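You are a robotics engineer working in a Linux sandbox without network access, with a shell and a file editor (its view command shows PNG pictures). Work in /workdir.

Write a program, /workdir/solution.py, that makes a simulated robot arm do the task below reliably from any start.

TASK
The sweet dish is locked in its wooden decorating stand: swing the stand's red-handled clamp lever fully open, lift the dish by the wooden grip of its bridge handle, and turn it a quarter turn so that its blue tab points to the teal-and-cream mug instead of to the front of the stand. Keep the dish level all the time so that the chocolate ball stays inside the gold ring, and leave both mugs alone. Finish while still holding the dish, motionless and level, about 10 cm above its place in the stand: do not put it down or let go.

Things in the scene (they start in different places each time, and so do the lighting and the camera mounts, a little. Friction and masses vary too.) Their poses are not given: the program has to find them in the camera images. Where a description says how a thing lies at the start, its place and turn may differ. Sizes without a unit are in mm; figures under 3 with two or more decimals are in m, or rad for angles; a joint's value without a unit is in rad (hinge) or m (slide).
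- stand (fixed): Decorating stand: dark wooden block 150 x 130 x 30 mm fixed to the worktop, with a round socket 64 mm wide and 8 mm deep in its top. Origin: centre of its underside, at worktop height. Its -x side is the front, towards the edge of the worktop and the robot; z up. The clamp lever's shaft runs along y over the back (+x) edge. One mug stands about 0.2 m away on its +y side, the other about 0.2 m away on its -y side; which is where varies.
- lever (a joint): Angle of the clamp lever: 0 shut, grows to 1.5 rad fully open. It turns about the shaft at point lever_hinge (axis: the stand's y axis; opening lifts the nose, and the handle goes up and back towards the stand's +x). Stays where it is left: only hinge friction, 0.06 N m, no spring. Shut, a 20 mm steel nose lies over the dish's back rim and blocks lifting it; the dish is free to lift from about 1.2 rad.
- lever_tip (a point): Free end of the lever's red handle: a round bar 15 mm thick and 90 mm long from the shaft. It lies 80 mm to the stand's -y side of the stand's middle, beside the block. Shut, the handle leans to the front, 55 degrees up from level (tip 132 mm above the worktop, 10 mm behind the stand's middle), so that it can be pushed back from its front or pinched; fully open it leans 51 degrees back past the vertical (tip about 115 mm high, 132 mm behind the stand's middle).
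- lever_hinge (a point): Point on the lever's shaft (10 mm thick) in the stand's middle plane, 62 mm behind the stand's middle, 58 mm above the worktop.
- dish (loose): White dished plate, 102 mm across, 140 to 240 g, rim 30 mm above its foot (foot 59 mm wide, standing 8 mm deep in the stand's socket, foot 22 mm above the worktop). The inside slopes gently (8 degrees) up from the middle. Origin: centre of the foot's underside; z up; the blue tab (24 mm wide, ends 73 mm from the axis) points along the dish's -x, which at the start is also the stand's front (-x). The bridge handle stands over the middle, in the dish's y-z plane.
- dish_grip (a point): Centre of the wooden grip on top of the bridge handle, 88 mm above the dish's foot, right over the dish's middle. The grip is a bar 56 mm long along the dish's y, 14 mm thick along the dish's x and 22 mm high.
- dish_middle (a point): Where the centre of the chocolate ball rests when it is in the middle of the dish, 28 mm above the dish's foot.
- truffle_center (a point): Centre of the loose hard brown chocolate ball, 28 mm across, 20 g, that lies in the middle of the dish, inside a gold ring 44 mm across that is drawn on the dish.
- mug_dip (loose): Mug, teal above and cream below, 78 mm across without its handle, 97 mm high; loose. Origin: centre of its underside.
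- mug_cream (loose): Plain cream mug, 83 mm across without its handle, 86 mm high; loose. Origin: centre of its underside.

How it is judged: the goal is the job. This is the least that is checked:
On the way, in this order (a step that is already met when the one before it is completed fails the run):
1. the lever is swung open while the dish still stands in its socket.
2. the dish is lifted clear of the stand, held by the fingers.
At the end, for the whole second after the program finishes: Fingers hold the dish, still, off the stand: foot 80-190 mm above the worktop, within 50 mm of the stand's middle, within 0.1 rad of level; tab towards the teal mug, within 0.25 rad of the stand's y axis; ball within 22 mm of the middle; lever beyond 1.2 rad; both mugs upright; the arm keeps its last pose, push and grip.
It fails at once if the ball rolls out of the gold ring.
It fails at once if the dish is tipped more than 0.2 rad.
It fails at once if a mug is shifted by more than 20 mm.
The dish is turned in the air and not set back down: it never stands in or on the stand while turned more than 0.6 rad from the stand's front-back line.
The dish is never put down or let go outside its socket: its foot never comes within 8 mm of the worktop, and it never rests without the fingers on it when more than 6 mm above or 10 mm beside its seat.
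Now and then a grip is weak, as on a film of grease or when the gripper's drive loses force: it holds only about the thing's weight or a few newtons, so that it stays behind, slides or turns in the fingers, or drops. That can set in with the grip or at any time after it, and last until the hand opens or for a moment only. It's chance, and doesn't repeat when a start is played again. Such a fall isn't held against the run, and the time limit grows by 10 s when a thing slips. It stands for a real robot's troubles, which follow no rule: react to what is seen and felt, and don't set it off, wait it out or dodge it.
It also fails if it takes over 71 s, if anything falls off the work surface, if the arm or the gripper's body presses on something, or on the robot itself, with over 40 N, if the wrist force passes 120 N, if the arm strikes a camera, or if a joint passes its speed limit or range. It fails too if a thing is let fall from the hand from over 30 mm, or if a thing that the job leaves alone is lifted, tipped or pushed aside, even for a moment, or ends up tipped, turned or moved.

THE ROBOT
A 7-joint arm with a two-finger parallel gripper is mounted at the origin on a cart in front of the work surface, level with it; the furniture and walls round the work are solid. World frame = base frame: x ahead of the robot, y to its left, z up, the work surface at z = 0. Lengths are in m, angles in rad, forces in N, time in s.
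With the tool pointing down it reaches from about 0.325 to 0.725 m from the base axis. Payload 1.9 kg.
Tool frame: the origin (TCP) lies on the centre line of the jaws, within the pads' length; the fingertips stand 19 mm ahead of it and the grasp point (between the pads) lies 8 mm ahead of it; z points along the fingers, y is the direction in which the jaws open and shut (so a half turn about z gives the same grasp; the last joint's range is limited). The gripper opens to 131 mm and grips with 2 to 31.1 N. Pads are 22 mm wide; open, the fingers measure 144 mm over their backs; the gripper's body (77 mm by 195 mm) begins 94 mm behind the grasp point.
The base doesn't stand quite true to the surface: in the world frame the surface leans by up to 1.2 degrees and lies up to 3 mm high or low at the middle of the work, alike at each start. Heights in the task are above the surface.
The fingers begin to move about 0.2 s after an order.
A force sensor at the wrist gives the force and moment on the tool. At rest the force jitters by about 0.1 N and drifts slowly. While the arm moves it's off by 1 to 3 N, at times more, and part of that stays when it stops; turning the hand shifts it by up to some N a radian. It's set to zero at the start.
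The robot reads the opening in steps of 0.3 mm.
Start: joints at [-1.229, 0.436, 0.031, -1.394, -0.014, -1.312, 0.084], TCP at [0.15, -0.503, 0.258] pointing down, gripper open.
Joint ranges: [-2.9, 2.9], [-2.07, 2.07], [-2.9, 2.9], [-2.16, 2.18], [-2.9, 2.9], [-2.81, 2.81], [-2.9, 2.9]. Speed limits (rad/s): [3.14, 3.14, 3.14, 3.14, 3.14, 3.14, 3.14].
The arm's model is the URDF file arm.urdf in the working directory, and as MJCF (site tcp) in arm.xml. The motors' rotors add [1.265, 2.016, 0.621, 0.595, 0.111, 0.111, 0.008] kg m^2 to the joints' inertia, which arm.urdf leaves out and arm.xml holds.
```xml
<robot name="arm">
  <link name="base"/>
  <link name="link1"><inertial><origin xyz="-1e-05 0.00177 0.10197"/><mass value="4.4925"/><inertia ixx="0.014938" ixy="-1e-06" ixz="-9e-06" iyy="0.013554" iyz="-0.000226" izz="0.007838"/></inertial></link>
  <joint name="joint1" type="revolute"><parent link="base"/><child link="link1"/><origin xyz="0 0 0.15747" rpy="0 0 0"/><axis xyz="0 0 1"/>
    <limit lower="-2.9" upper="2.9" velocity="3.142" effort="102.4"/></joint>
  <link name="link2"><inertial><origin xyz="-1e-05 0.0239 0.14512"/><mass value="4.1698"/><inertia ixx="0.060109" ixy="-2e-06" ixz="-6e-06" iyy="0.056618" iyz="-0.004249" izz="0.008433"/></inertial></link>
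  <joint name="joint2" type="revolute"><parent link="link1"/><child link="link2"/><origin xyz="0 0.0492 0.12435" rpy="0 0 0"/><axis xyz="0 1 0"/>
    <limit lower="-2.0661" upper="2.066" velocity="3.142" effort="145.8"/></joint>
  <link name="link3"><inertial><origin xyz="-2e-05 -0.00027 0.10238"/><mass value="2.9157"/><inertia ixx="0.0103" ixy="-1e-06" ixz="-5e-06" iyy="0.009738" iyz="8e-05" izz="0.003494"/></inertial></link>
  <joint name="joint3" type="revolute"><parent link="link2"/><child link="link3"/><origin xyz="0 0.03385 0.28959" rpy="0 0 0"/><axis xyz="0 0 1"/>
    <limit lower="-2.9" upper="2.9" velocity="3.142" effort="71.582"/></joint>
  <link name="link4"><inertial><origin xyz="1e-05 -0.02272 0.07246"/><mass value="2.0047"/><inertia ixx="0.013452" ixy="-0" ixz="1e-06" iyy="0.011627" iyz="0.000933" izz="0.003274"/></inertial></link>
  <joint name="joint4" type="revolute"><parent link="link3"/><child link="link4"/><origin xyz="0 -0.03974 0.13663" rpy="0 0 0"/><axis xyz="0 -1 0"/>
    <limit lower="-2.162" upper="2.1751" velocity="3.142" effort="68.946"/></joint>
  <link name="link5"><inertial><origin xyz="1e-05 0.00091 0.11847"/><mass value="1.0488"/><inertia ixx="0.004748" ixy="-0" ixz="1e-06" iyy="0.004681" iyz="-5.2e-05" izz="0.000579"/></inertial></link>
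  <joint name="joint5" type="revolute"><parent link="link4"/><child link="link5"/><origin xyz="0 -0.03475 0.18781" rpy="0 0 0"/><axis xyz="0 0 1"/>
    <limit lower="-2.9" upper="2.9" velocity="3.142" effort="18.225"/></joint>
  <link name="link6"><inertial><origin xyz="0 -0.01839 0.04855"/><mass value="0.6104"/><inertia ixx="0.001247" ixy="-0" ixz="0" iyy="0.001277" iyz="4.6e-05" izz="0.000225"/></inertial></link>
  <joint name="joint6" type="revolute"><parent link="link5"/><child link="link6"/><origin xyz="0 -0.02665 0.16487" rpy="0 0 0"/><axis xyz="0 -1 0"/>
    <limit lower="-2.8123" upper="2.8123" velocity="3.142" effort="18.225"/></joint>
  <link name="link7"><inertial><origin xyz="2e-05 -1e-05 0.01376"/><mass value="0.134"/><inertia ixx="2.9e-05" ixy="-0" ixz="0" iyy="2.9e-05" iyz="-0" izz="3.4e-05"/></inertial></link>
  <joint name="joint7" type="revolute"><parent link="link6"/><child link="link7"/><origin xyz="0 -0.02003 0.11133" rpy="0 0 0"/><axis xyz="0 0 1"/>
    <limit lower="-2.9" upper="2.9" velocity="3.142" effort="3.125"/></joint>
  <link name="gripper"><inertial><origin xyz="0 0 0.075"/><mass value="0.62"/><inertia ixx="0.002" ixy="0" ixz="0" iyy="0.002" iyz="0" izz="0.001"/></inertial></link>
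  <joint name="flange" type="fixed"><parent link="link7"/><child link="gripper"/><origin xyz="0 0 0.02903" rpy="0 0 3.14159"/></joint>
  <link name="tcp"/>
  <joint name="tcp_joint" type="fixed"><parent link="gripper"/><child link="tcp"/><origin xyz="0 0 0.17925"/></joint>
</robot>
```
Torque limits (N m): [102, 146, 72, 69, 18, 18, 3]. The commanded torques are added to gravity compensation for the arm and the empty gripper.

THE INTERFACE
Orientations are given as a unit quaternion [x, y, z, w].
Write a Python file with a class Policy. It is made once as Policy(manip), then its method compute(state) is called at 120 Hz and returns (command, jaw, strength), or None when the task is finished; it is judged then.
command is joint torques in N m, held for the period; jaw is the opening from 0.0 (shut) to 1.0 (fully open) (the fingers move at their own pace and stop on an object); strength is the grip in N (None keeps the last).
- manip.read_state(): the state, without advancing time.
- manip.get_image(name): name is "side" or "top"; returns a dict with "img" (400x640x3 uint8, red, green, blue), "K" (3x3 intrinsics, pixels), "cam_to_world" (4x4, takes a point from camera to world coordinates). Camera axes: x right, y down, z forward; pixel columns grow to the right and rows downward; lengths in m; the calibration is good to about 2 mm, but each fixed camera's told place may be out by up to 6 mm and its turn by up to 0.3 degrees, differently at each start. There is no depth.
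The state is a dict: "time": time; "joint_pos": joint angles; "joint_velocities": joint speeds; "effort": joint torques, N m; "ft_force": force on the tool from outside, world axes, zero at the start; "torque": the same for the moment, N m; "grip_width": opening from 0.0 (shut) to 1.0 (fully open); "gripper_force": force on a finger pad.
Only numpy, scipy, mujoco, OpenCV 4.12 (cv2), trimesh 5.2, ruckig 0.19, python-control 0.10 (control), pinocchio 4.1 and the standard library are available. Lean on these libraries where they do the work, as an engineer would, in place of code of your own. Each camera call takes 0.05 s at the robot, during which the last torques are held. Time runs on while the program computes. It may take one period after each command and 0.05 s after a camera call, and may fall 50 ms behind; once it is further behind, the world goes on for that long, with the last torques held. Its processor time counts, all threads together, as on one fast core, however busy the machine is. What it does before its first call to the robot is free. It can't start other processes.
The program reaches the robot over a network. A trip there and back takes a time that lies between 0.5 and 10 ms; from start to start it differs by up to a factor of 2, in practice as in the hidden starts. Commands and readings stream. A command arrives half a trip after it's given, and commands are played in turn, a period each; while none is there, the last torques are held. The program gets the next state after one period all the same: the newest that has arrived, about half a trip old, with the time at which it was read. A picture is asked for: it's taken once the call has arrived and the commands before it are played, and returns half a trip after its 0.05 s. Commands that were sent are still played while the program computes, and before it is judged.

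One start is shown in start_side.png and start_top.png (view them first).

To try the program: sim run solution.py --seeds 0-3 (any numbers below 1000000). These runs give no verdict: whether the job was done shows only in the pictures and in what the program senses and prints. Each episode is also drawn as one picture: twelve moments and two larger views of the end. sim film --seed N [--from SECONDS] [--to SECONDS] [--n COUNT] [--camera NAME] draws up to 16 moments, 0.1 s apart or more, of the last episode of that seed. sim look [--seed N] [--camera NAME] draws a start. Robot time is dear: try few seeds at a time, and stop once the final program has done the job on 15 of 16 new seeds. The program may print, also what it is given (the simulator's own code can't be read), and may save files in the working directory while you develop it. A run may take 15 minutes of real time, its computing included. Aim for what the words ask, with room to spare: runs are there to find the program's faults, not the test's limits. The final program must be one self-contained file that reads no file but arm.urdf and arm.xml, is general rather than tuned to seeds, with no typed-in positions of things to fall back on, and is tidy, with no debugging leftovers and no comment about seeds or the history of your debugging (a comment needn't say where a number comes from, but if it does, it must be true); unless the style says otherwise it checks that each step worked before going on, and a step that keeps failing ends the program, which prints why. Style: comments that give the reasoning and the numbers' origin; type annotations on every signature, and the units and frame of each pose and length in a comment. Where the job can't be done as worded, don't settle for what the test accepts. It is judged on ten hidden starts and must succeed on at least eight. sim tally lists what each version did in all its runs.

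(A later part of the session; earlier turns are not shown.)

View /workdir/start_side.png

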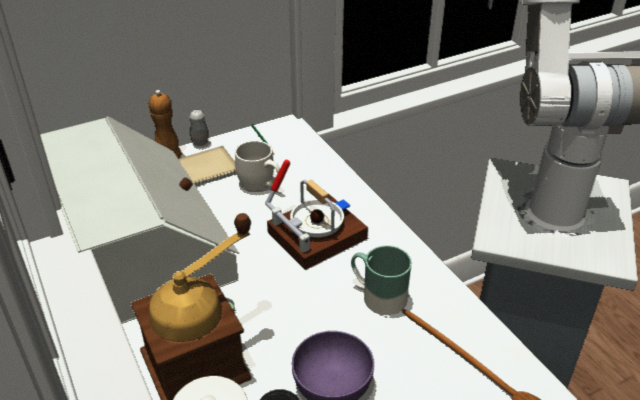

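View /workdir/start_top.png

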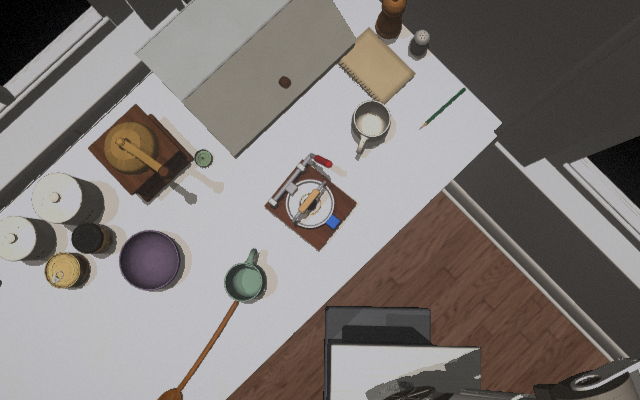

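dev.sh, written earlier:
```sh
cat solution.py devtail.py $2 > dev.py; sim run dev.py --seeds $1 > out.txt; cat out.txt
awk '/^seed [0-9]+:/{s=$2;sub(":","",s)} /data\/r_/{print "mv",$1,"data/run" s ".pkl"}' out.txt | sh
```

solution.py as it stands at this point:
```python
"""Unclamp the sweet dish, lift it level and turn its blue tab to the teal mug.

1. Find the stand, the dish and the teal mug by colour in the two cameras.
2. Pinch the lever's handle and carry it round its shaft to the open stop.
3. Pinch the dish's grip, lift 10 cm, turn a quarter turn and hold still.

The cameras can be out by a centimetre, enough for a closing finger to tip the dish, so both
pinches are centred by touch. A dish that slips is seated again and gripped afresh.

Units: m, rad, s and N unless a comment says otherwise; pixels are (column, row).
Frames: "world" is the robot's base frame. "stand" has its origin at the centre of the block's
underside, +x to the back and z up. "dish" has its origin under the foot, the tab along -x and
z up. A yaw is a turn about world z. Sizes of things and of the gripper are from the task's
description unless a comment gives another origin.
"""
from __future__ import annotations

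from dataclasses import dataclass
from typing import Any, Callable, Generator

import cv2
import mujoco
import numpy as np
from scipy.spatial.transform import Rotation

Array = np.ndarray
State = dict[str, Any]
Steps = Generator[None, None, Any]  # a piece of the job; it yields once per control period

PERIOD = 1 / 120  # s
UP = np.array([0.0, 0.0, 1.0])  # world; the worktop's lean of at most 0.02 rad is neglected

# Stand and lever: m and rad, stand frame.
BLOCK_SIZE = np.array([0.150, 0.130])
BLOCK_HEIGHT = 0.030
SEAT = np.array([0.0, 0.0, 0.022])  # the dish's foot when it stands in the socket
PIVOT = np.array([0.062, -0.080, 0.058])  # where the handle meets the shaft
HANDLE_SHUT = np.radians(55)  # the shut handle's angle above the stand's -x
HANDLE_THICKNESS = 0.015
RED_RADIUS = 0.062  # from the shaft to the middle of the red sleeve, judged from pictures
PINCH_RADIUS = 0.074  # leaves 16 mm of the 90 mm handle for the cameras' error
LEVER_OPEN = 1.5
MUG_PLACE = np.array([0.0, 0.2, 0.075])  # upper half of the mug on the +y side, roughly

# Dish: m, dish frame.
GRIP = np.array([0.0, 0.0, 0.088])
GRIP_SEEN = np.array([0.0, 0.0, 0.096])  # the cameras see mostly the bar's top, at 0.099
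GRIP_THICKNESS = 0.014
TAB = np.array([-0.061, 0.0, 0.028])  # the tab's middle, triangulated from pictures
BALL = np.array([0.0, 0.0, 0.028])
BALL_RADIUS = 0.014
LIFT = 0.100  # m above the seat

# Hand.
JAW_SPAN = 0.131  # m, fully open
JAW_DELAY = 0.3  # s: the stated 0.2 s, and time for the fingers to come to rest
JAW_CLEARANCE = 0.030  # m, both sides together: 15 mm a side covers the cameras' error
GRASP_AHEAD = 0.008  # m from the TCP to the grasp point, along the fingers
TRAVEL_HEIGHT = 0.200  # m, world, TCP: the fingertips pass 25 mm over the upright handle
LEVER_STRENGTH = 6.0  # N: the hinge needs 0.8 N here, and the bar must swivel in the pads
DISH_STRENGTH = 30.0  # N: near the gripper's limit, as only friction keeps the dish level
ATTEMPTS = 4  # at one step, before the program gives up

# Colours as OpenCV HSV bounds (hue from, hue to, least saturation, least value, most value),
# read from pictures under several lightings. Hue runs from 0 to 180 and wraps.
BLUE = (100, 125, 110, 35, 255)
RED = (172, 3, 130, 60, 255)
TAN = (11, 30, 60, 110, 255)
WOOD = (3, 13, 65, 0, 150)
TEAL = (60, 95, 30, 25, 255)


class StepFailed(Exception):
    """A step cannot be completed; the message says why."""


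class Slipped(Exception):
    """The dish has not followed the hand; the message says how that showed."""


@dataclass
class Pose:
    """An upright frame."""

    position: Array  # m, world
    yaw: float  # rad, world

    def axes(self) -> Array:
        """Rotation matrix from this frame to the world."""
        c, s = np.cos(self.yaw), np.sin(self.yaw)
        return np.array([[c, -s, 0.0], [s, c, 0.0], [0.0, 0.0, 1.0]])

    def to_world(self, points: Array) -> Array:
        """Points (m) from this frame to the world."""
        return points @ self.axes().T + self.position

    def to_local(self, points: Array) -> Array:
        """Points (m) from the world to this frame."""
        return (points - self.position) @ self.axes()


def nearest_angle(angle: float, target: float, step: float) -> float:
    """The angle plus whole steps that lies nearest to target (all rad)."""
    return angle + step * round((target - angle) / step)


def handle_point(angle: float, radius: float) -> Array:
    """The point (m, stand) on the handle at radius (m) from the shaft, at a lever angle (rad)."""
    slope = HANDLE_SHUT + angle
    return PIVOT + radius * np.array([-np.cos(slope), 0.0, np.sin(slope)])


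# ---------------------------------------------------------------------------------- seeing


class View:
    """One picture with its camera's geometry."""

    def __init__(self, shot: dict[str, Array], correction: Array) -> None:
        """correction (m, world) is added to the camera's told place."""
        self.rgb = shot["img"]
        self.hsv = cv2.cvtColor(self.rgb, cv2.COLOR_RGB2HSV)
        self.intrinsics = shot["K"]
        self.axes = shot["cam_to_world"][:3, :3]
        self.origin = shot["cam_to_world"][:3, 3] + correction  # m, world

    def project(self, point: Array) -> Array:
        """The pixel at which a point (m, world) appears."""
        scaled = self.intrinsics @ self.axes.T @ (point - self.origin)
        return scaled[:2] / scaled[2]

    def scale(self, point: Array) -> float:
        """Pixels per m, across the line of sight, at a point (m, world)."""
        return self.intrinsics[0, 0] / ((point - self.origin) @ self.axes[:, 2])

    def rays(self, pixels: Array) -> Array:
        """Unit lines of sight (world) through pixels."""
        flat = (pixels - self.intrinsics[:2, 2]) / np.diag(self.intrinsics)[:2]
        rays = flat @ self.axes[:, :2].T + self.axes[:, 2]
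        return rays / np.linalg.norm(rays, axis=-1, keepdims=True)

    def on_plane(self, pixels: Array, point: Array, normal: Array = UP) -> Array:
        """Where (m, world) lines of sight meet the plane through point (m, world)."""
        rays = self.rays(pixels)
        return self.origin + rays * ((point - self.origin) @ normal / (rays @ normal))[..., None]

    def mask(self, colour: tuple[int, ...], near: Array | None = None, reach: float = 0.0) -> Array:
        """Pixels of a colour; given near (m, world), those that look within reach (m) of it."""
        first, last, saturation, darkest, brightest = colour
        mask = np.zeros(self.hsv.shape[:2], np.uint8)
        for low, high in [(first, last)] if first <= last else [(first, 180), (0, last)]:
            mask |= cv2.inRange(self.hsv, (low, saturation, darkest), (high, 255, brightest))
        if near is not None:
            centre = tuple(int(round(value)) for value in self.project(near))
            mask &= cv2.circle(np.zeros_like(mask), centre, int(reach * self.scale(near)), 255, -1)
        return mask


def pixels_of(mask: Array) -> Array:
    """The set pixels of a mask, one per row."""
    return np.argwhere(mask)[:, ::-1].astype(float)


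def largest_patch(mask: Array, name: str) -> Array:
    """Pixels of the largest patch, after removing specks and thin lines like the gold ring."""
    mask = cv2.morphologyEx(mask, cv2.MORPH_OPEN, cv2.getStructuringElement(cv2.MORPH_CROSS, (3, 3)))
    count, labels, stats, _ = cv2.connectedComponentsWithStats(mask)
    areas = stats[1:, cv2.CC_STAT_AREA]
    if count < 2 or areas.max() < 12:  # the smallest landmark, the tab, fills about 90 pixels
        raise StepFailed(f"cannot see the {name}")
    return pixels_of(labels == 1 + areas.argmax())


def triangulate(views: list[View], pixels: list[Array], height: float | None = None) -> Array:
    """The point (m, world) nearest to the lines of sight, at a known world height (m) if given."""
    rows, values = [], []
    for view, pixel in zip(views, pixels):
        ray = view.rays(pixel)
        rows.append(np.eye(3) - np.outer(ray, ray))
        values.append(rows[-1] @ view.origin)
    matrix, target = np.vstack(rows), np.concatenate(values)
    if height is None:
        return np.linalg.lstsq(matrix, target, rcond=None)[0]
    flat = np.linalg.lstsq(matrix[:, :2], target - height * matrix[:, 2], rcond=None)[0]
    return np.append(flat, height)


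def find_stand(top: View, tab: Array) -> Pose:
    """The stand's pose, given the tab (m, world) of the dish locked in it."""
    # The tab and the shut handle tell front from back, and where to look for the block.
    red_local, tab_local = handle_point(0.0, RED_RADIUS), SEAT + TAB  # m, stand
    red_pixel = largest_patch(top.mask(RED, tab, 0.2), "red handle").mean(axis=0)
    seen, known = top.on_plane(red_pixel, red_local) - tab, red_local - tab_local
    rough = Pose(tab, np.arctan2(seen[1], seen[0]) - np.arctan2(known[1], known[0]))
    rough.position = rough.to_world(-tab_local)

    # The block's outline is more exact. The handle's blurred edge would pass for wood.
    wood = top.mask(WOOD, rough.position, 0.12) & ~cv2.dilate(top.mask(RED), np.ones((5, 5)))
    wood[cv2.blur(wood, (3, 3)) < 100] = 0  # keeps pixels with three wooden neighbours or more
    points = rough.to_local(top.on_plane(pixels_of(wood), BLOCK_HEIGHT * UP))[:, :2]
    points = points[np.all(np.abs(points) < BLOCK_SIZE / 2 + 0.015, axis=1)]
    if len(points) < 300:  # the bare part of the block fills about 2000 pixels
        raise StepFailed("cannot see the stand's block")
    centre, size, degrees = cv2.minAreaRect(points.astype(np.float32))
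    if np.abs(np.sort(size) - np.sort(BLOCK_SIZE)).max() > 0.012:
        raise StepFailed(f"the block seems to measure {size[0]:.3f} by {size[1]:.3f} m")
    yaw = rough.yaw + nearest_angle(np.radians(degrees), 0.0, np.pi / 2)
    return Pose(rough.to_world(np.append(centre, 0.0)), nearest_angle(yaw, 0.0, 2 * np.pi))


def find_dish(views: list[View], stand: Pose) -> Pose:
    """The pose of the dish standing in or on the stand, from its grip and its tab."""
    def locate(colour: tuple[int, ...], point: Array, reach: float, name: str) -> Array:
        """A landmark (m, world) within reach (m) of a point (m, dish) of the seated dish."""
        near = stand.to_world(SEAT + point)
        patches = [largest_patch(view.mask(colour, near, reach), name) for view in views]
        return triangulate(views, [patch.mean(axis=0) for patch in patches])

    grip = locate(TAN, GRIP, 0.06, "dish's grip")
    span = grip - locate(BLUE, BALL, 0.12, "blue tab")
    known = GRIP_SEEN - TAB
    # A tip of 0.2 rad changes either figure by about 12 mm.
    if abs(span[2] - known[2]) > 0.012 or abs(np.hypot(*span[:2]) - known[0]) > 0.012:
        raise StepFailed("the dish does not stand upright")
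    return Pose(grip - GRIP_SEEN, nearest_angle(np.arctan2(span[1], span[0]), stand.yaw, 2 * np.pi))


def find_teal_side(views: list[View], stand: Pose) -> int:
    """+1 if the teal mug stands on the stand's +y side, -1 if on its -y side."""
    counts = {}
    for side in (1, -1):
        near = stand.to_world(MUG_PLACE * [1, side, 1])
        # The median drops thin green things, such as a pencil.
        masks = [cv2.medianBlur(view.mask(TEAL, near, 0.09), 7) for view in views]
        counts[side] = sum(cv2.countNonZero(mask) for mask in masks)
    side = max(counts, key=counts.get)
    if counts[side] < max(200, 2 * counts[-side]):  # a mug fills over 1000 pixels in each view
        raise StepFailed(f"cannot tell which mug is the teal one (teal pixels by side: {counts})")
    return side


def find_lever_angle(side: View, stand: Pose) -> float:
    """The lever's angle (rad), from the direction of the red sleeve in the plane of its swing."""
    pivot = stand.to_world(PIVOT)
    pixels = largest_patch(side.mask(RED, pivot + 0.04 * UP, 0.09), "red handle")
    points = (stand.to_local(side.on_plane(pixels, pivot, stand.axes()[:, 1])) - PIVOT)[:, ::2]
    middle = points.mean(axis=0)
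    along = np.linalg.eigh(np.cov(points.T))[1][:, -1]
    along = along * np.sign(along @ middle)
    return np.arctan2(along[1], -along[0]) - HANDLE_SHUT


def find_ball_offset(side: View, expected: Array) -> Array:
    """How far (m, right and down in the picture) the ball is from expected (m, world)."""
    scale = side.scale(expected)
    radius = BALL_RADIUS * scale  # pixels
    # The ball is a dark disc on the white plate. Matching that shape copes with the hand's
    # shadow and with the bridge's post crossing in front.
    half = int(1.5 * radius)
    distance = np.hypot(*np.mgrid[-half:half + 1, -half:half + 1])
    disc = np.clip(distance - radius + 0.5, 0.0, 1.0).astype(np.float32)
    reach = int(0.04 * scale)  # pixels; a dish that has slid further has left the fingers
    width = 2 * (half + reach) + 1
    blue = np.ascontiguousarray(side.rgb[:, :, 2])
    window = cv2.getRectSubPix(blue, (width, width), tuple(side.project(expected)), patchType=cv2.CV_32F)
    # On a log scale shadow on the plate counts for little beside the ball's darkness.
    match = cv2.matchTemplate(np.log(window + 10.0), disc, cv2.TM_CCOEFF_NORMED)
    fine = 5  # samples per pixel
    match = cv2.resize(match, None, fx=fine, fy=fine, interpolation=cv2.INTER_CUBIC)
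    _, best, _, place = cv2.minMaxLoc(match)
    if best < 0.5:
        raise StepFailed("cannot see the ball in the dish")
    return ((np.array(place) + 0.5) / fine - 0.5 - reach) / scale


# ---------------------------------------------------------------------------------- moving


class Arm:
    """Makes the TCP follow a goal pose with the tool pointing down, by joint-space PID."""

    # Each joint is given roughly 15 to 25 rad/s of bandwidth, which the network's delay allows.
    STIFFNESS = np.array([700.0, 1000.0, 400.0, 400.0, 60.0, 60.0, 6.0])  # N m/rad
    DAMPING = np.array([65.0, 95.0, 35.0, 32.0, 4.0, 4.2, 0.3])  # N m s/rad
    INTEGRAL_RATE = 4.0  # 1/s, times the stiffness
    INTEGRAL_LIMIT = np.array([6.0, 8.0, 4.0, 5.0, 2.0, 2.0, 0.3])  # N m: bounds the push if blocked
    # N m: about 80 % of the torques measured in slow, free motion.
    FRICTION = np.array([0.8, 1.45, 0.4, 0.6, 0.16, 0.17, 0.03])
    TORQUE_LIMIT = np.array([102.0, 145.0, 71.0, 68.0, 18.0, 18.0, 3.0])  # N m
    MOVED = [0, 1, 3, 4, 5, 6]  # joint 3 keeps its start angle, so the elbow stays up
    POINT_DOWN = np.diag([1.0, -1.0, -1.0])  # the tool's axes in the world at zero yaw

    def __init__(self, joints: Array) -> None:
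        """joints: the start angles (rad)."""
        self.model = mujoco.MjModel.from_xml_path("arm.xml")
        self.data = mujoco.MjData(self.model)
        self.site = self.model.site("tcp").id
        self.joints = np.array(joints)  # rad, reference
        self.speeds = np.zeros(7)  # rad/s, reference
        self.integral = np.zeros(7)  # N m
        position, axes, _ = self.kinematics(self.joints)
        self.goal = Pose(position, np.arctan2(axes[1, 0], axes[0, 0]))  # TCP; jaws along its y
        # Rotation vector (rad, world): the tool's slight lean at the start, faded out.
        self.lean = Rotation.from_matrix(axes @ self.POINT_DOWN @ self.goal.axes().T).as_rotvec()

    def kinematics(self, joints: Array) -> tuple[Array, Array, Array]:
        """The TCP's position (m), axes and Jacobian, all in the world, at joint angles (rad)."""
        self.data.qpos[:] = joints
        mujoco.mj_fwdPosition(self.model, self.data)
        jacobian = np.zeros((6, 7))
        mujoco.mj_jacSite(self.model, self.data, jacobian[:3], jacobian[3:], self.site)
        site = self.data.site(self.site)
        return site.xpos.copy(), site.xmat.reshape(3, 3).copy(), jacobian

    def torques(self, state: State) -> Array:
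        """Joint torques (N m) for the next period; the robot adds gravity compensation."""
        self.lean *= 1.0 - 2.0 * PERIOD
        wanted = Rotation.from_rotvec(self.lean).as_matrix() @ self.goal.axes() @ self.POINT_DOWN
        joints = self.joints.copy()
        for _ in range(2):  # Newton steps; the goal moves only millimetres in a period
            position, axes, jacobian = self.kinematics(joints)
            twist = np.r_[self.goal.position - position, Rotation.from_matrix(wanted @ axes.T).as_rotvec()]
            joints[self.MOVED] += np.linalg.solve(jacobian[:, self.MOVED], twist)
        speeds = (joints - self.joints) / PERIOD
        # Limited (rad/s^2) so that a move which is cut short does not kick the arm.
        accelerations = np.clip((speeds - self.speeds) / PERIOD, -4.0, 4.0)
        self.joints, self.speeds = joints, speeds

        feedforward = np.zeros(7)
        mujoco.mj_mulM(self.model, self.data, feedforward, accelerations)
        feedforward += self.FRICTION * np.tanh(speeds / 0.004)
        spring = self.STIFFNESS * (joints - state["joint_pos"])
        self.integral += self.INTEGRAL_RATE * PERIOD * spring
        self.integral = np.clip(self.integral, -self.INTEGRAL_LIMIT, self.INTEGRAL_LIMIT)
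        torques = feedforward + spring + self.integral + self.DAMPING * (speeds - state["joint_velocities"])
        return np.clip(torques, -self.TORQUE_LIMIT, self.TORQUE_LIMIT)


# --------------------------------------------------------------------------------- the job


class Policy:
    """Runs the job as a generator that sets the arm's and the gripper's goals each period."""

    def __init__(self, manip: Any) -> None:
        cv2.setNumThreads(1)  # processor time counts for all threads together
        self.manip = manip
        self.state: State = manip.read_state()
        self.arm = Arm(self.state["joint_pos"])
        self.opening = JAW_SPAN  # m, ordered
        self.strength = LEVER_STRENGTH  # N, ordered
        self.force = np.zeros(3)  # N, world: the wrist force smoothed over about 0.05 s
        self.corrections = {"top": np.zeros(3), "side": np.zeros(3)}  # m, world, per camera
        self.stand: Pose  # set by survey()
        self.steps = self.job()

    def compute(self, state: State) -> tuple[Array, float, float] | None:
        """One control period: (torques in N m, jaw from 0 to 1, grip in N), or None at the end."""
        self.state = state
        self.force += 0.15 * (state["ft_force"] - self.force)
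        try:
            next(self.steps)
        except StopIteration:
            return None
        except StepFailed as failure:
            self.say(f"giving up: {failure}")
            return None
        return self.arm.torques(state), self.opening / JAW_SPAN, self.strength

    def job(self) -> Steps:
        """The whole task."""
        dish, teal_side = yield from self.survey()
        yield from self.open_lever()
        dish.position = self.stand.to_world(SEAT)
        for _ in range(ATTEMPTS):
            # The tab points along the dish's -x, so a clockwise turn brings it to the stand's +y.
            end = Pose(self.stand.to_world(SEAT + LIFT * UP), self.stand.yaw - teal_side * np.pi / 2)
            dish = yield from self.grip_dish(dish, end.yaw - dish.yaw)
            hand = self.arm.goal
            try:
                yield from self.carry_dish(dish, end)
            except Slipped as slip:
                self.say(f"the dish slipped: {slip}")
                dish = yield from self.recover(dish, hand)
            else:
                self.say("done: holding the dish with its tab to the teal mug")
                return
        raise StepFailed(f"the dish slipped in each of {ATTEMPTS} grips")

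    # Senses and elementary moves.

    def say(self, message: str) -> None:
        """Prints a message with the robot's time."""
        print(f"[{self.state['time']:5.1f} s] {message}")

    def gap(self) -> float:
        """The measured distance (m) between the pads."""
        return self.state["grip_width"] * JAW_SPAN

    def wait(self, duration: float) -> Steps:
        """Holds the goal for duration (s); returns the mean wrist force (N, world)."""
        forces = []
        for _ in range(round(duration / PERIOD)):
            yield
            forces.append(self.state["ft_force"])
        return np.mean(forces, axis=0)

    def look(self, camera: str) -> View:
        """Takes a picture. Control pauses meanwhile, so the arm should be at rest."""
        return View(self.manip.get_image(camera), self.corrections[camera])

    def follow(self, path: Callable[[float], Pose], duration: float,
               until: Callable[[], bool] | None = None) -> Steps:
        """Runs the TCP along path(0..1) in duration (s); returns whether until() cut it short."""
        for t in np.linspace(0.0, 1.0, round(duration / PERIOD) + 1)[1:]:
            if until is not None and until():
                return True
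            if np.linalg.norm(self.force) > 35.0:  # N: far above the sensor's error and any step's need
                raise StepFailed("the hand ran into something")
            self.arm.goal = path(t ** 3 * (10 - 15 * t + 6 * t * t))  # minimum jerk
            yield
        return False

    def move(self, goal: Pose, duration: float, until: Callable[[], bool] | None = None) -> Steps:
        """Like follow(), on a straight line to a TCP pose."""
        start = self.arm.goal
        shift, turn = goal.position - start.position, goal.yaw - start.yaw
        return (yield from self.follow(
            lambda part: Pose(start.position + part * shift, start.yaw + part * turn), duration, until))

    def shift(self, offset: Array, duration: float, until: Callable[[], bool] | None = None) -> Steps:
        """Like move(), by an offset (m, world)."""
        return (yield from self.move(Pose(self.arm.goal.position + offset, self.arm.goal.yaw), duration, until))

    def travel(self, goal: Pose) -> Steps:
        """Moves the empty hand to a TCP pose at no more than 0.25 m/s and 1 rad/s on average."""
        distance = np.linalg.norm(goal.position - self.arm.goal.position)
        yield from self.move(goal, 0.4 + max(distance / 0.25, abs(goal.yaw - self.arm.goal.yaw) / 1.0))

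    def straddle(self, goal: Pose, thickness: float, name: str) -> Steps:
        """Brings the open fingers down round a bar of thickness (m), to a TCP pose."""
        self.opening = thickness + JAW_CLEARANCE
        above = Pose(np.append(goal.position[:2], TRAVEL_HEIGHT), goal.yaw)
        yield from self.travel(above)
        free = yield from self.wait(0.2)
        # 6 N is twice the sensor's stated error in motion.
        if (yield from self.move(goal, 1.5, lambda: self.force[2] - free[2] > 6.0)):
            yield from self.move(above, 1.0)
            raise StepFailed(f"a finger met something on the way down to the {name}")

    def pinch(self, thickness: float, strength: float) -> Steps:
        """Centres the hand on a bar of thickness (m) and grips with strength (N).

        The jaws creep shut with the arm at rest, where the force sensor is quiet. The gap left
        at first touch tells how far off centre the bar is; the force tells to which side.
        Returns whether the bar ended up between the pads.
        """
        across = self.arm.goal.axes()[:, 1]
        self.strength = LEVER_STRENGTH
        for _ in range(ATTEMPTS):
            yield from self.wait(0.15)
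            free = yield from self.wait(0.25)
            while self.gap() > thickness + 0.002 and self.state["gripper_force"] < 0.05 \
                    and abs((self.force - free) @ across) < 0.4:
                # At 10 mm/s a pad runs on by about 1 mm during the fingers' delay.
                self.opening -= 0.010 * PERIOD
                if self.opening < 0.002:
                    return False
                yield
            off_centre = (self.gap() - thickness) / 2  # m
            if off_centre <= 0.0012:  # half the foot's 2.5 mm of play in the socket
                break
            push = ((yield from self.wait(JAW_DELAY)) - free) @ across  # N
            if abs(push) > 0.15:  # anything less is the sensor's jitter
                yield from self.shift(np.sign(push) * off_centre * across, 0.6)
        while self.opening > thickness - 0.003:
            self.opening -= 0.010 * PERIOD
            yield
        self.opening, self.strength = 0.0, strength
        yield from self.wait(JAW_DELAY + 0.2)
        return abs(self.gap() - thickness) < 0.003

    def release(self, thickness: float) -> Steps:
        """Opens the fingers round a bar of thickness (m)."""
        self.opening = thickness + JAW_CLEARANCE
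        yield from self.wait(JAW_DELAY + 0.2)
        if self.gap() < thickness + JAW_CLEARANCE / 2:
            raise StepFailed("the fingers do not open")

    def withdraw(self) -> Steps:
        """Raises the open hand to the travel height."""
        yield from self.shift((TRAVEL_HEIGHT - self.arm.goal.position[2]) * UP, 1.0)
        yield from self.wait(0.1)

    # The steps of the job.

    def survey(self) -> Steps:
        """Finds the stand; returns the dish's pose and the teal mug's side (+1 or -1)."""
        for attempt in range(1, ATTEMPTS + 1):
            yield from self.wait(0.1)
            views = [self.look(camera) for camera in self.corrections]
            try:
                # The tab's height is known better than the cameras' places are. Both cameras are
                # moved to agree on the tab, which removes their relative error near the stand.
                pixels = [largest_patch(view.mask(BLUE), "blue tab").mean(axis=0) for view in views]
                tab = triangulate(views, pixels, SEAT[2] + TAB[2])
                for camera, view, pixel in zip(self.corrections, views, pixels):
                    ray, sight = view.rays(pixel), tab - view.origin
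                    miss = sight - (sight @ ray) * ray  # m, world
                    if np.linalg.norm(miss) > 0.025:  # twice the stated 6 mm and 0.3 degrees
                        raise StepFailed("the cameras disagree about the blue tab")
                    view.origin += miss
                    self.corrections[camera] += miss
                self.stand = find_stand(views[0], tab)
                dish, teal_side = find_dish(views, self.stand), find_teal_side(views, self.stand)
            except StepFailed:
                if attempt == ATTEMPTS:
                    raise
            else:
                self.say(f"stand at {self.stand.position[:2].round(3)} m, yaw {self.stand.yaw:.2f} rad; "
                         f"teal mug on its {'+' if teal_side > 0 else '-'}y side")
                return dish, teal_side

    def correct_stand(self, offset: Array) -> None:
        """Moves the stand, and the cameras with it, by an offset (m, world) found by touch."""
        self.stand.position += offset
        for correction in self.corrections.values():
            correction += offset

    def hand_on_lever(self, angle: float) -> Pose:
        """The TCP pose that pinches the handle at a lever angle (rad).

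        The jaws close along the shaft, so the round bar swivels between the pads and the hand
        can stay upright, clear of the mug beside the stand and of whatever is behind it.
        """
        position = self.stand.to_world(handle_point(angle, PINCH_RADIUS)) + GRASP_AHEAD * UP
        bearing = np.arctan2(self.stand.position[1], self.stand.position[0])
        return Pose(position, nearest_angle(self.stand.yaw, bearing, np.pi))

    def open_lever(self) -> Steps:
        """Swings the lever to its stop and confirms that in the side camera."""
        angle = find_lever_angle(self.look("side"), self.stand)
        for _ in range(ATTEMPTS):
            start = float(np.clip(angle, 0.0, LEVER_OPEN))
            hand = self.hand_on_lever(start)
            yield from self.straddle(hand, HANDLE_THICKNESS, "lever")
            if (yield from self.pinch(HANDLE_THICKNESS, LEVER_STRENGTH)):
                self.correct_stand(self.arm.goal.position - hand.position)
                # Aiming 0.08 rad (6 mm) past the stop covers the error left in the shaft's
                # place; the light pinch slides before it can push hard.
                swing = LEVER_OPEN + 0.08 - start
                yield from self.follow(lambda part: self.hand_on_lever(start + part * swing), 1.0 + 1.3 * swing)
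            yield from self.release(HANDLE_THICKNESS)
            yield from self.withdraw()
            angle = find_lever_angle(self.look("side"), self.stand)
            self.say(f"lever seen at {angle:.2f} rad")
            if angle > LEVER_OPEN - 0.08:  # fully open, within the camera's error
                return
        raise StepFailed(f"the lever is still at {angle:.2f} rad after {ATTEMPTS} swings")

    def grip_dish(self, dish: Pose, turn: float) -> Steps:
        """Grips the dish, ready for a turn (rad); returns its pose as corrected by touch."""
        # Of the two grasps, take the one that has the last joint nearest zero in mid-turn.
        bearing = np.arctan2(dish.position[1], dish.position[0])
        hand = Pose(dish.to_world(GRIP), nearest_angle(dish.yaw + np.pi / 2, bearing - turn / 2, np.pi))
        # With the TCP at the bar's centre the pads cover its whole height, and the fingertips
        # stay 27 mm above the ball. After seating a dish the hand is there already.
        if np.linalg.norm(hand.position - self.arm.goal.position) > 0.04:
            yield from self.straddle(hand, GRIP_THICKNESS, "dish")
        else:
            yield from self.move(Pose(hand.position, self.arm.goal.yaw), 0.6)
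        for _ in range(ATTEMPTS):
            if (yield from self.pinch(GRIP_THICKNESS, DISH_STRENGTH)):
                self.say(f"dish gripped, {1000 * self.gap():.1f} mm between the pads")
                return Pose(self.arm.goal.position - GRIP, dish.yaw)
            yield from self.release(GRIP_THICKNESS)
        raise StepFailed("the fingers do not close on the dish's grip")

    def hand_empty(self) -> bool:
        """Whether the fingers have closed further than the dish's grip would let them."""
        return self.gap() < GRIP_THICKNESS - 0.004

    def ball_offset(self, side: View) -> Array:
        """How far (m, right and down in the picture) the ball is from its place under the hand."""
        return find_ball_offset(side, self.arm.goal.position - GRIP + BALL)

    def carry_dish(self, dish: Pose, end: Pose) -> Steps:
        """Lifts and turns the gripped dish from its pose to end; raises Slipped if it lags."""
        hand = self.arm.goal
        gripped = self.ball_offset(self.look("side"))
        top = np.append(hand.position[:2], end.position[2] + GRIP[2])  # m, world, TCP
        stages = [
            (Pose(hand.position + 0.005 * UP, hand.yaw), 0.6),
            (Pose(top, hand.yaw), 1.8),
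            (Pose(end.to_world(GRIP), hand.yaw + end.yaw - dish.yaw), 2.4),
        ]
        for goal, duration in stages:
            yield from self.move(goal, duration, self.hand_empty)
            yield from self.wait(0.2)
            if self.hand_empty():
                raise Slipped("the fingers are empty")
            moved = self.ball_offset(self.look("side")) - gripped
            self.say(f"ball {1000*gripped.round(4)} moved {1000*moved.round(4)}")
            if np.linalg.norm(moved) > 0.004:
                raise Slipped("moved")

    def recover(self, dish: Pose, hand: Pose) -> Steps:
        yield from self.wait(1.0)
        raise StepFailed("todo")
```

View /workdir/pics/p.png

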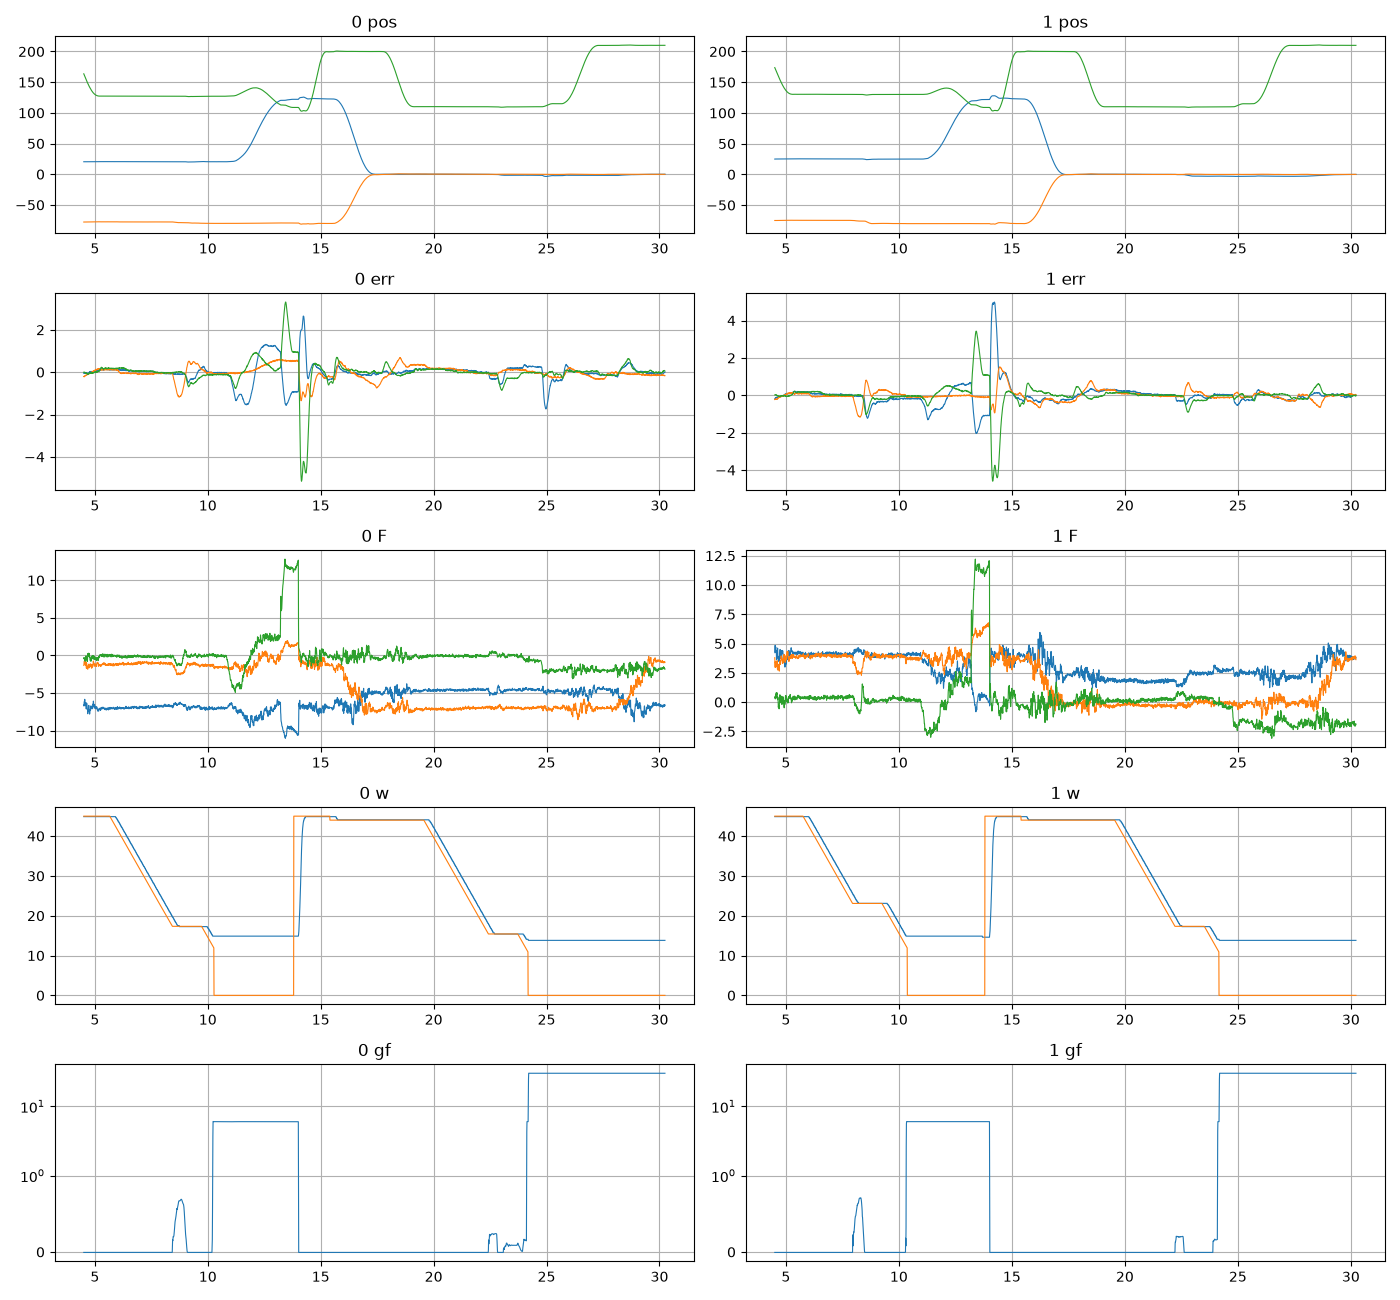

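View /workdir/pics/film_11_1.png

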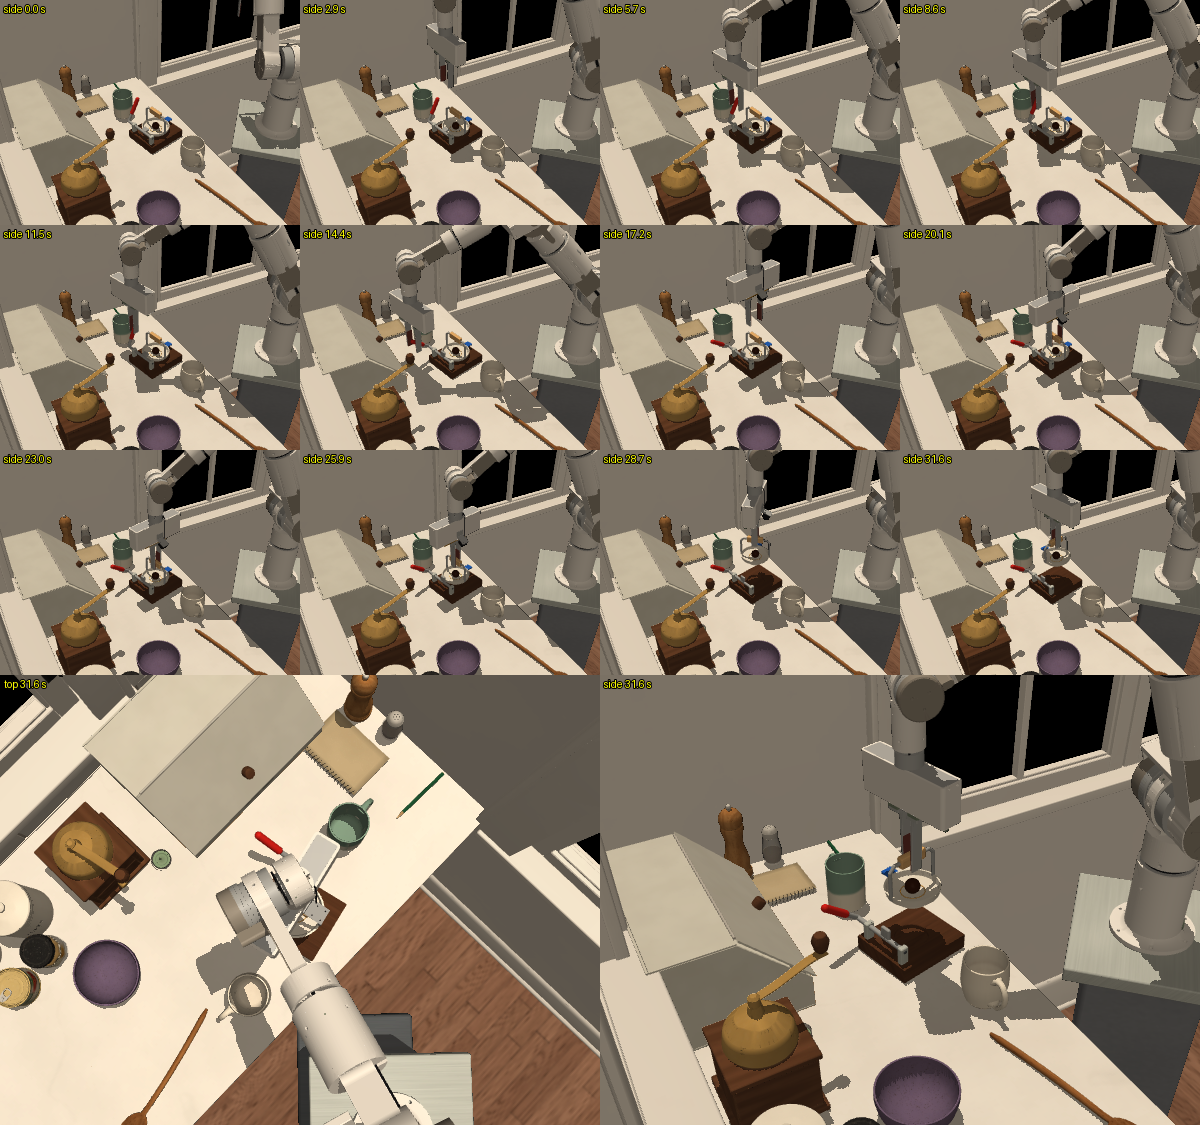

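```bash
cd /workdir; cat > ed.py <<'E'
s=open('solution.py').read()
def rep(a,b):
    global s
    assert s.count(a)==1,a
    s=s.replace(a,b)
rep('''            while self.gap() > thickness + 0.002 and self.state["gripper_force"] < 0.05 \\
                    and abs((self.force - free) @ across) < 0.4:
''','''            # The pads read zero in free air, and about 0.2 N once they nudge the dish.
            while self.gap() > thickness + 0.002 and self.state["gripper_force"] < 0.05:
''')
rep('''        The jaws creep shut with the arm at rest, where the force sensor is quiet. The gap left
        at first touch tells how far off centre the bar is; the force tells to which side.
''','''        The jaws creep shut with the arm at rest, where the wrist's sensor is quiet. The gap left
        at first touch tells how far off centre the bar is; the wrist force tells to which side.
''')
rep('''                # Aiming 0.08 rad (6 mm) past the stop covers the error left in the shaft's
                # place; the light pinch slides before it can push hard.
                swing = LEVER_OPEN + 0.08 - start
                yield from self.follow(lambda part: self.hand_on_lever(start + part * swing), 1.0 + 1.3 * swing)
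''','''                yield from self.swing_lever(start)
''')
rep('''    def open_lever(self)''','''    def swing_lever(self, start: float) -> Steps:
        """Carries the pinched handle from a lever angle (rad) until its stop is felt."""
        free = self.force[2]  # N
        near_stop = self.hand_on_lever(LEVER_OPEN - 0.2).position  # m, world
        back = self.stand.axes()[:, 0]

        def at_stop() -> bool:
            """Whether the handle pushes up with twice the 2.5 N measured in a free swing."""
            return (self.arm.goal.position - near_stop) @ back > 0 and self.force[2] - free > 5.0

        # Aiming 0.08 rad (6 mm) past the stop covers the error left in the shaft's place.
        swing = LEVER_OPEN + 0.08 - start
        yield from self.follow(lambda part: self.hand_on_lever(start + part * swing), 1.0 + 1.5 * swing, at_stop)

    def open_lever(self)''')
a=s.index('    def hand_empty')
s=s[:a]+'''    def hand_empty(self) -> bool:
        """Whether the fingers have closed further than the dish's grip would let them."""
        return self.gap() < GRIP_THICKNESS - 0.004

    def grip_failing(self) -> bool:
        """Whether the dish has left the fingers, or they press with under a third of the order."""
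        return self.hand_empty() or self.pad_force < DISH_STRENGTH / 3

    def ball_offset(self, hand: Pose) -> Array:
        """How far (m, right and down in the side picture) the ball is from its place under a TCP pose."""
        return find_ball_offset(self.look("side"), hand.position - GRIP + BALL)

    def check_dish(self, reference: Array, tolerance: float) -> Array:
        """Returns ball_offset(); raises Slipped if it is not within tolerance (m) of reference.

        The ball hangs 60 mm under the grip, so a slide, a tip and a rolling ball all show in its
        place. The dish's yaw needs no picture: flat pads shut on the bar hold it to the hand's.
        """
        if self.grip_failing():
            raise Slipped(f"the pads are {1000 * self.gap():.1f} mm apart and press with {self.pad_force:.1f} N")
        try:
            offset = self.ball_offset(self.arm.goal)
        except StepFailed as failure:
            raise Slipped(str(failure)) from failure
        moved = np.linalg.norm(offset - reference)
        if moved > tolerance:
            raise Slipped(f"the ball has moved {1000 * moved:.1f} mm relative to the hand")
        return offset

    def carry_dish(self, dish: Pose, end: Pose, gripped: Array) -> Steps:
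        """Lifts and turns the dish from its pose to end; gripped is ball_offset() before the lift."""
        hand = self.arm.goal
        top = np.append(hand.position[:2], end.position[2] + GRIP[2])  # m, world, TCP
        # (TCP pose, duration in s, tolerance in m). The first stage stays inside the 8 mm socket.
        # The turn waits until the dish is above the clamp, and swings any offset of the grip
        # round with it; hence its wider tolerance, which is a tip of 0.08 rad. Sideways
        # accelerations stay far below the 1.4 m/s^2 that rolls the ball up the 8 degree slope.
        stages = [
            (Pose(hand.position + 0.006 * UP, hand.yaw), 0.6, 0.003),
            (Pose(top, hand.yaw), 1.8, 0.004),
            (Pose(end.to_world(GRIP), hand.yaw + end.yaw - dish.yaw), 2.2, 0.005),
        ]
        for goal, duration, tolerance in stages:
            if (yield from self.move(goal, duration, self.grip_failing)):
                raise Slipped("the grip gave way during a move")
            yield from self.wait(0.2)
            offset = self.check_dish(gripped, tolerance)
        # A second picture shows whether the dish has really come to rest in the fingers.
        yield from self.wait(0.4)
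        self.check_dish(offset, 0.0012)
        if np.abs(self.state["joint_pos"] - self.arm.joints).max() > 0.03:
            raise StepFailed("the arm has not reached the final pose")

    def put_back(self, hand: Pose) -> Steps:
        """Returns the dish to where it was gripped, at a TCP pose; stops if it falls on the way."""
        above = Pose(np.append(hand.position[:2], self.arm.goal.position[2]), hand.yaw)
        turn = abs(hand.yaw - self.arm.goal.yaw)
        if turn > 0.001:  # it must not meet the stand while turned
            yield from self.move(above, 0.4 + 0.8 * turn, self.hand_empty)
        # The dish may hang up to 30 mm lower than it did, so that stretch is taken at 20 mm/s,
        # until the stand pushes back with more than the dish's weight of at most 2.6 N.
        if above.position[2] - hand.position[2] > 0.035:
            yield from self.move(Pose(hand.position + 0.03 * UP, hand.yaw), 1.0, self.hand_empty)
        hanging = yield from self.wait(0.1)
        duration = 0.3 + (self.arm.goal.position[2] - hand.position[2]) / 0.02
        yield from self.move(hand, duration, lambda: self.hand_empty() or self.force[2] - hanging[2] > 3.0)
        yield from self.wait(0.2)

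    def recover(self, dish: Pose, hand: Pose, gripped: Array) -> Steps:
        """Frees the hand after a slip and returns the dish's pose.

        dish, hand (TCP) and gripped (a ball_offset()) are as they were before the lift.
        """
        if not self.hand_empty():
            yield from self.put_back(hand)
        # A foot that has caught on the socket's edge leaves the ball 8 mm too high.
        if not self.hand_empty() and np.linalg.norm(self.ball_offset(hand) - gripped) > 0.005:
            raise StepFailed("the dish is not back in its place, so it cannot be let go")
        fallen = self.hand_empty()
        yield from self.release(GRIP_THICKNESS)
        if not fallen:
            return dish
        # It may have landed anywhere. Swinging the hand 0.6 rad about the base, towards where it
        # came from, clears the top camera's view.
        if self.arm.goal.position[2] < TRAVEL_HEIGHT:
            yield from self.withdraw()
        aside = Pose(np.zeros(3), -0.6)
        yield from self.travel(Pose(aside.to_world(self.arm.goal.position), self.arm.goal.yaw + aside.yaw))
        yield from self.wait(0.2)
        dish = find_dish([self.look(camera) for camera in self.corrections], self.stand)
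        self.say(f"dish found {(self.stand.to_local(dish.position) - SEAT).round(3)} m from its seat, "
                 f"turned by {dish.yaw - self.stand.yaw:.2f} rad")
        return dish
'''
rep('''            try:
                yield from self.carry_dish(dish, end)''','''            gripped = self.ball_offset(hand)
            try:
                yield from self.carry_dish(dish, end, gripped)''')
rep('self.recover(dish, hand)','self.recover(dish, hand, gripped)')
rep('''        self.corrections = {''','''        self.pad_force = 0.0  # N, smoothed likewise
        self.corrections = {''')
rep('''        try:
            next(''','''        self.pad_force += 0.15 * (state["gripper_force"] - self.pad_force)
        try:
            next(''')
open('solution.py','w').write(s)
E
python3 ed.py; cat >> devtail.py <<'E'
    def ball_offset(s,h):
        o=super().ball_offset(h); s.say(f"   ball {(o*1e3).round(1)}"); return o
E
sh dev.sh 2-9
```

```text
seed 2: ran (30.48 s, 0.09 s of it while the program computed)
  peaks (forces smoothed over 0.04 s; joint_speed as a share of its limit): {'wrist_N': 7.07, 'joint_speed': 0.51}
  printed:
    [  0.1 s] stand at [0.448 0.202] m, yaw 0.58 rad; teal mug on its -y side
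    [ 13.9 s] lever seen at 1.48 rad
    [ 23.2 s] dish gripped, 13.8 mm between the pads
    [ 23.2 s]    ball [-8.6  0.4]
    [ 24.1 s]    ball [-7.   0.8]
    [ 26.1 s]    ball [-7.1 -0.4]
    [ 28.6 s]    ball [-6.3 -0.4]
    [ 29.0 s]    ball [-6.3 -0.4]
    [ 29.0 s] done: holding the dish with its tab to the teal mug
    data/r_1270_4484.pkl Pose(position=array([0.44844505, 0.20228675, 0.        ]), yaw=np.float64(0.5840357694250111))
seed 3: ran (31.78 s)
  peaks (forces smoothed over 0.04 s; joint_speed as a share of its limit): {'wrist_N': 7.41, 'joint_speed': 0.46}
  printed:
    [  0.1 s] stand at [0.46  0.248] m, yaw 0.82 rad; teal mug on its +y side
    [ 15.4 s] lever seen at 1.51 rad
    [ 24.6 s] dish gripped, 13.8 mm between the pads
    [ 24.6 s]    ball [ 2.3 -2.3]
    [ 25.5 s]    ball [ 1.9 -1.9]
    [ 27.5 s]    ball [ 2.5 -2.2]
    [ 30.0 s]    ball [ 1.1 -2.5]
    [ 30.4 s]    ball [ 1.5 -2.5]
    [ 30.4 s] done: holding the dish with its tab to the teal mug
    data/r_1267_4572.pkl Pose(position=array([0.45727713, 0.25134719, 0.        ]), yaw=np.float64(0.8242138698750685))
seed 4: ran (30.22 s, 0.05 s of it while the program computed)
  peaks (forces smoothed over 0.04 s; joint_speed as a share of its limit): {'wrist_N': 7.82, 'joint_speed': 0.44}
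  printed:
    [  0.1 s] stand at [0.446 0.218] m, yaw 0.57 rad; teal mug on its +y side
    [ 15.1 s] lever seen at 1.47 rad
    [ 23.0 s] dish gripped, 13.8 mm between the pads
    [ 23.0 s]    ball [ 0.8 -0.8]
    [ 23.9 s]    ball [ 1.9 -0.4]
    [ 25.9 s]    ball [ 1.1 -0.4]
    [ 28.4 s]    ball [ 1.9 -1.1]
    [ 28.8 s]    ball [ 1.9 -1.1]
    [ 28.8 s] done: holding the dish with its tab to the teal mug
    data/r_1268_4480.pkl Pose(position=array([0.44803758, 0.21510194, 0.        ]), yaw=np.float64(0.5682916255401136))
seed 5: ran (36.43 s, 0.05 s of it while the program computed)
  peaks (forces smoothed over 0.04 s; joint_speed as a share of its limit): {'wrist_N': 8.38, 'joint_speed': 0.52}
  printed:
    [  0.1 s] stand at [0.438 0.268] m, yaw 0.67 rad; teal mug on its -y side
    [ 14.1 s] lever seen at 1.51 rad
    [ 22.0 s] dish gripped, 13.8 mm between the pads
    [ 22.0 s]    ball [ 0.4 -0.7]
    [ 22.9 s]    ball [0.7 4.4]
    [ 22.9 s] the dish slipped: the ball has moved 5.2 mm relative to the hand
    [ 23.9 s]    ball [ 0.7 -0.7]
    [ 29.2 s] dish gripped, 13.8 mm between the pads
    [ 29.2 s]    ball [ 0.4 -0.4]
    [ 30.1 s]    ball [0.7 0.4]
    [ 32.1 s]    ball [ 0.  -0.7]
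    [ 34.6 s]    ball [0.7 0. ]
    [ 35.0 s]    ball [0.4 0. ]
    [ 35.0 s] done: holding the dish with its tab to the teal mug
    data/r_1269_4380.pkl Pose(position=array([0.43807207, 0.26772574, 0.        ]), yaw=np.float64(0.6731517692076088))
seed 6: ran (30.51 s, 0.09 s of it while the program computed)
  peaks (forces smoothed over 0.04 s; joint_speed as a share of its limit): {'wrist_N': 6.46, 'joint_speed': 0.5}
  printed:
    [  0.1 s] stand at [0.471 0.216] m, yaw 0.73 rad; teal mug on its -y side
    [ 15.2 s] lever seen at 1.48 rad
    [ 23.2 s] dish gripped, 13.8 mm between the pads
    [ 23.2 s]    ball [-0.8 -0.8]
    [ 24.1 s]    ball [-0.4 -0.4]
    [ 26.1 s]    ball [-0.4 -1.1]
    [ 28.6 s]    ball [ 1.1 -1.1]
    [ 29.1 s]    ball [ 0.7 -1.1]
    [ 29.1 s] done: holding the dish with its tab to the teal mug
    data/r_1302_4703.pkl Pose(position=array([0.47033489, 0.21735849, 0.        ]), yaw=np.float64(0.7260230541203518))
seed 7: ran (31.78 s)
  peaks (forces smoothed over 0.04 s; joint_speed as a share of its limit): {'wrist_N': 6.36, 'joint_speed': 0.51}
  printed:
    [  0.1 s] stand at [0.498 0.241] m, yaw 0.66 rad; teal mug on its -y side
    [ 15.4 s] lever seen at 1.47 rad
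    [ 24.6 s] dish gripped, 13.8 mm between the pads
    [ 24.6 s]    ball [-1.9  2.6]
    [ 25.5 s]    ball [-1.1  2.6]
    [ 27.5 s]    ball [-1.4  2.2]
    [ 30.0 s]    ball [-0.7  0.7]
    [ 30.4 s]    ball [-0.7  0.7]
    [ 30.4 s] done: holding the dish with its tab to the teal mug
    data/r_1310_4971.pkl Pose(position=array([0.49711604, 0.24186983, 0.        ]), yaw=np.float64(0.6551337797407035))
seed 8: ran (32.87 s, 0.07 s of it while the program computed)
  peaks (forces smoothed over 0.04 s; joint_speed as a share of its limit): {'wrist_N': 6.86, 'joint_speed': 0.46}
  printed:
    [  0.1 s] stand at [0.468 0.243] m, yaw 0.92 rad; teal mug on its +y side
    [ 15.3 s] lever seen at 1.50 rad
    [ 25.6 s] dish gripped, 13.8 mm between the pads
    [ 25.6 s]    ball [ 1.5 -1.9]
    [ 26.5 s]    ball [ 2.7 -1.1]
    [ 28.5 s]    ball [ 2.9 -2.2]
    [ 31.0 s]    ball [ 2.9 -2.9]
    [ 31.4 s]    ball [ 2.9 -2.9]
    [ 31.4 s] done: holding the dish with its tab to the teal mug
    data/r_1318_4658.pkl Pose(position=array([0.46588148, 0.24409006, 0.        ]), yaw=np.float64(0.9241003472757691))
seed 9: ran (41.25 s, 0.09 s of it while the program computed)
  peaks (forces smoothed over 0.04 s; joint_speed as a share of its limit): {'wrist_N': 21.82, 'joint_speed': 0.38}
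  printed:
    [  0.1 s] stand at [0.444 0.309] m, yaw 0.88 rad; teal mug on its -y side
    [ 14.1 s] lever seen at 1.31 rad
    [ 22.7 s] lever seen at 1.34 rad
    [ 31.3 s] lever seen at 1.34 rad
    [ 39.8 s] lever seen at 1.35 rad
    [ 39.8 s] giving up: the lever is still at 1.35 rad after 4 swings
    data/r_1326_4436.pkl Pose(position=array([0.44369418, 0.30933508, 0.        ]), yaw=np.float64(0.8838958493791162))
seed 2 drawn, picture: /workdir/pics/film_19_2.png
seed 3 drawn, picture: /workdir/pics/film_19_3.png
seed 4 drawn, picture: /workdir/pics/film_19_4.png
seed 5 drawn, picture: /workdir/pics/film_19_5.png
seed 6 drawn, picture: /workdir/pics/film_19_6.png
seed 7 drawn, picture: /workdir/pics/film_19_7.png
seed 8 drawn, picture: /workdir/pics/film_19_8.png
seed 9 drawn, picture: /workdir/pics/film_19_9.png
8 run
```

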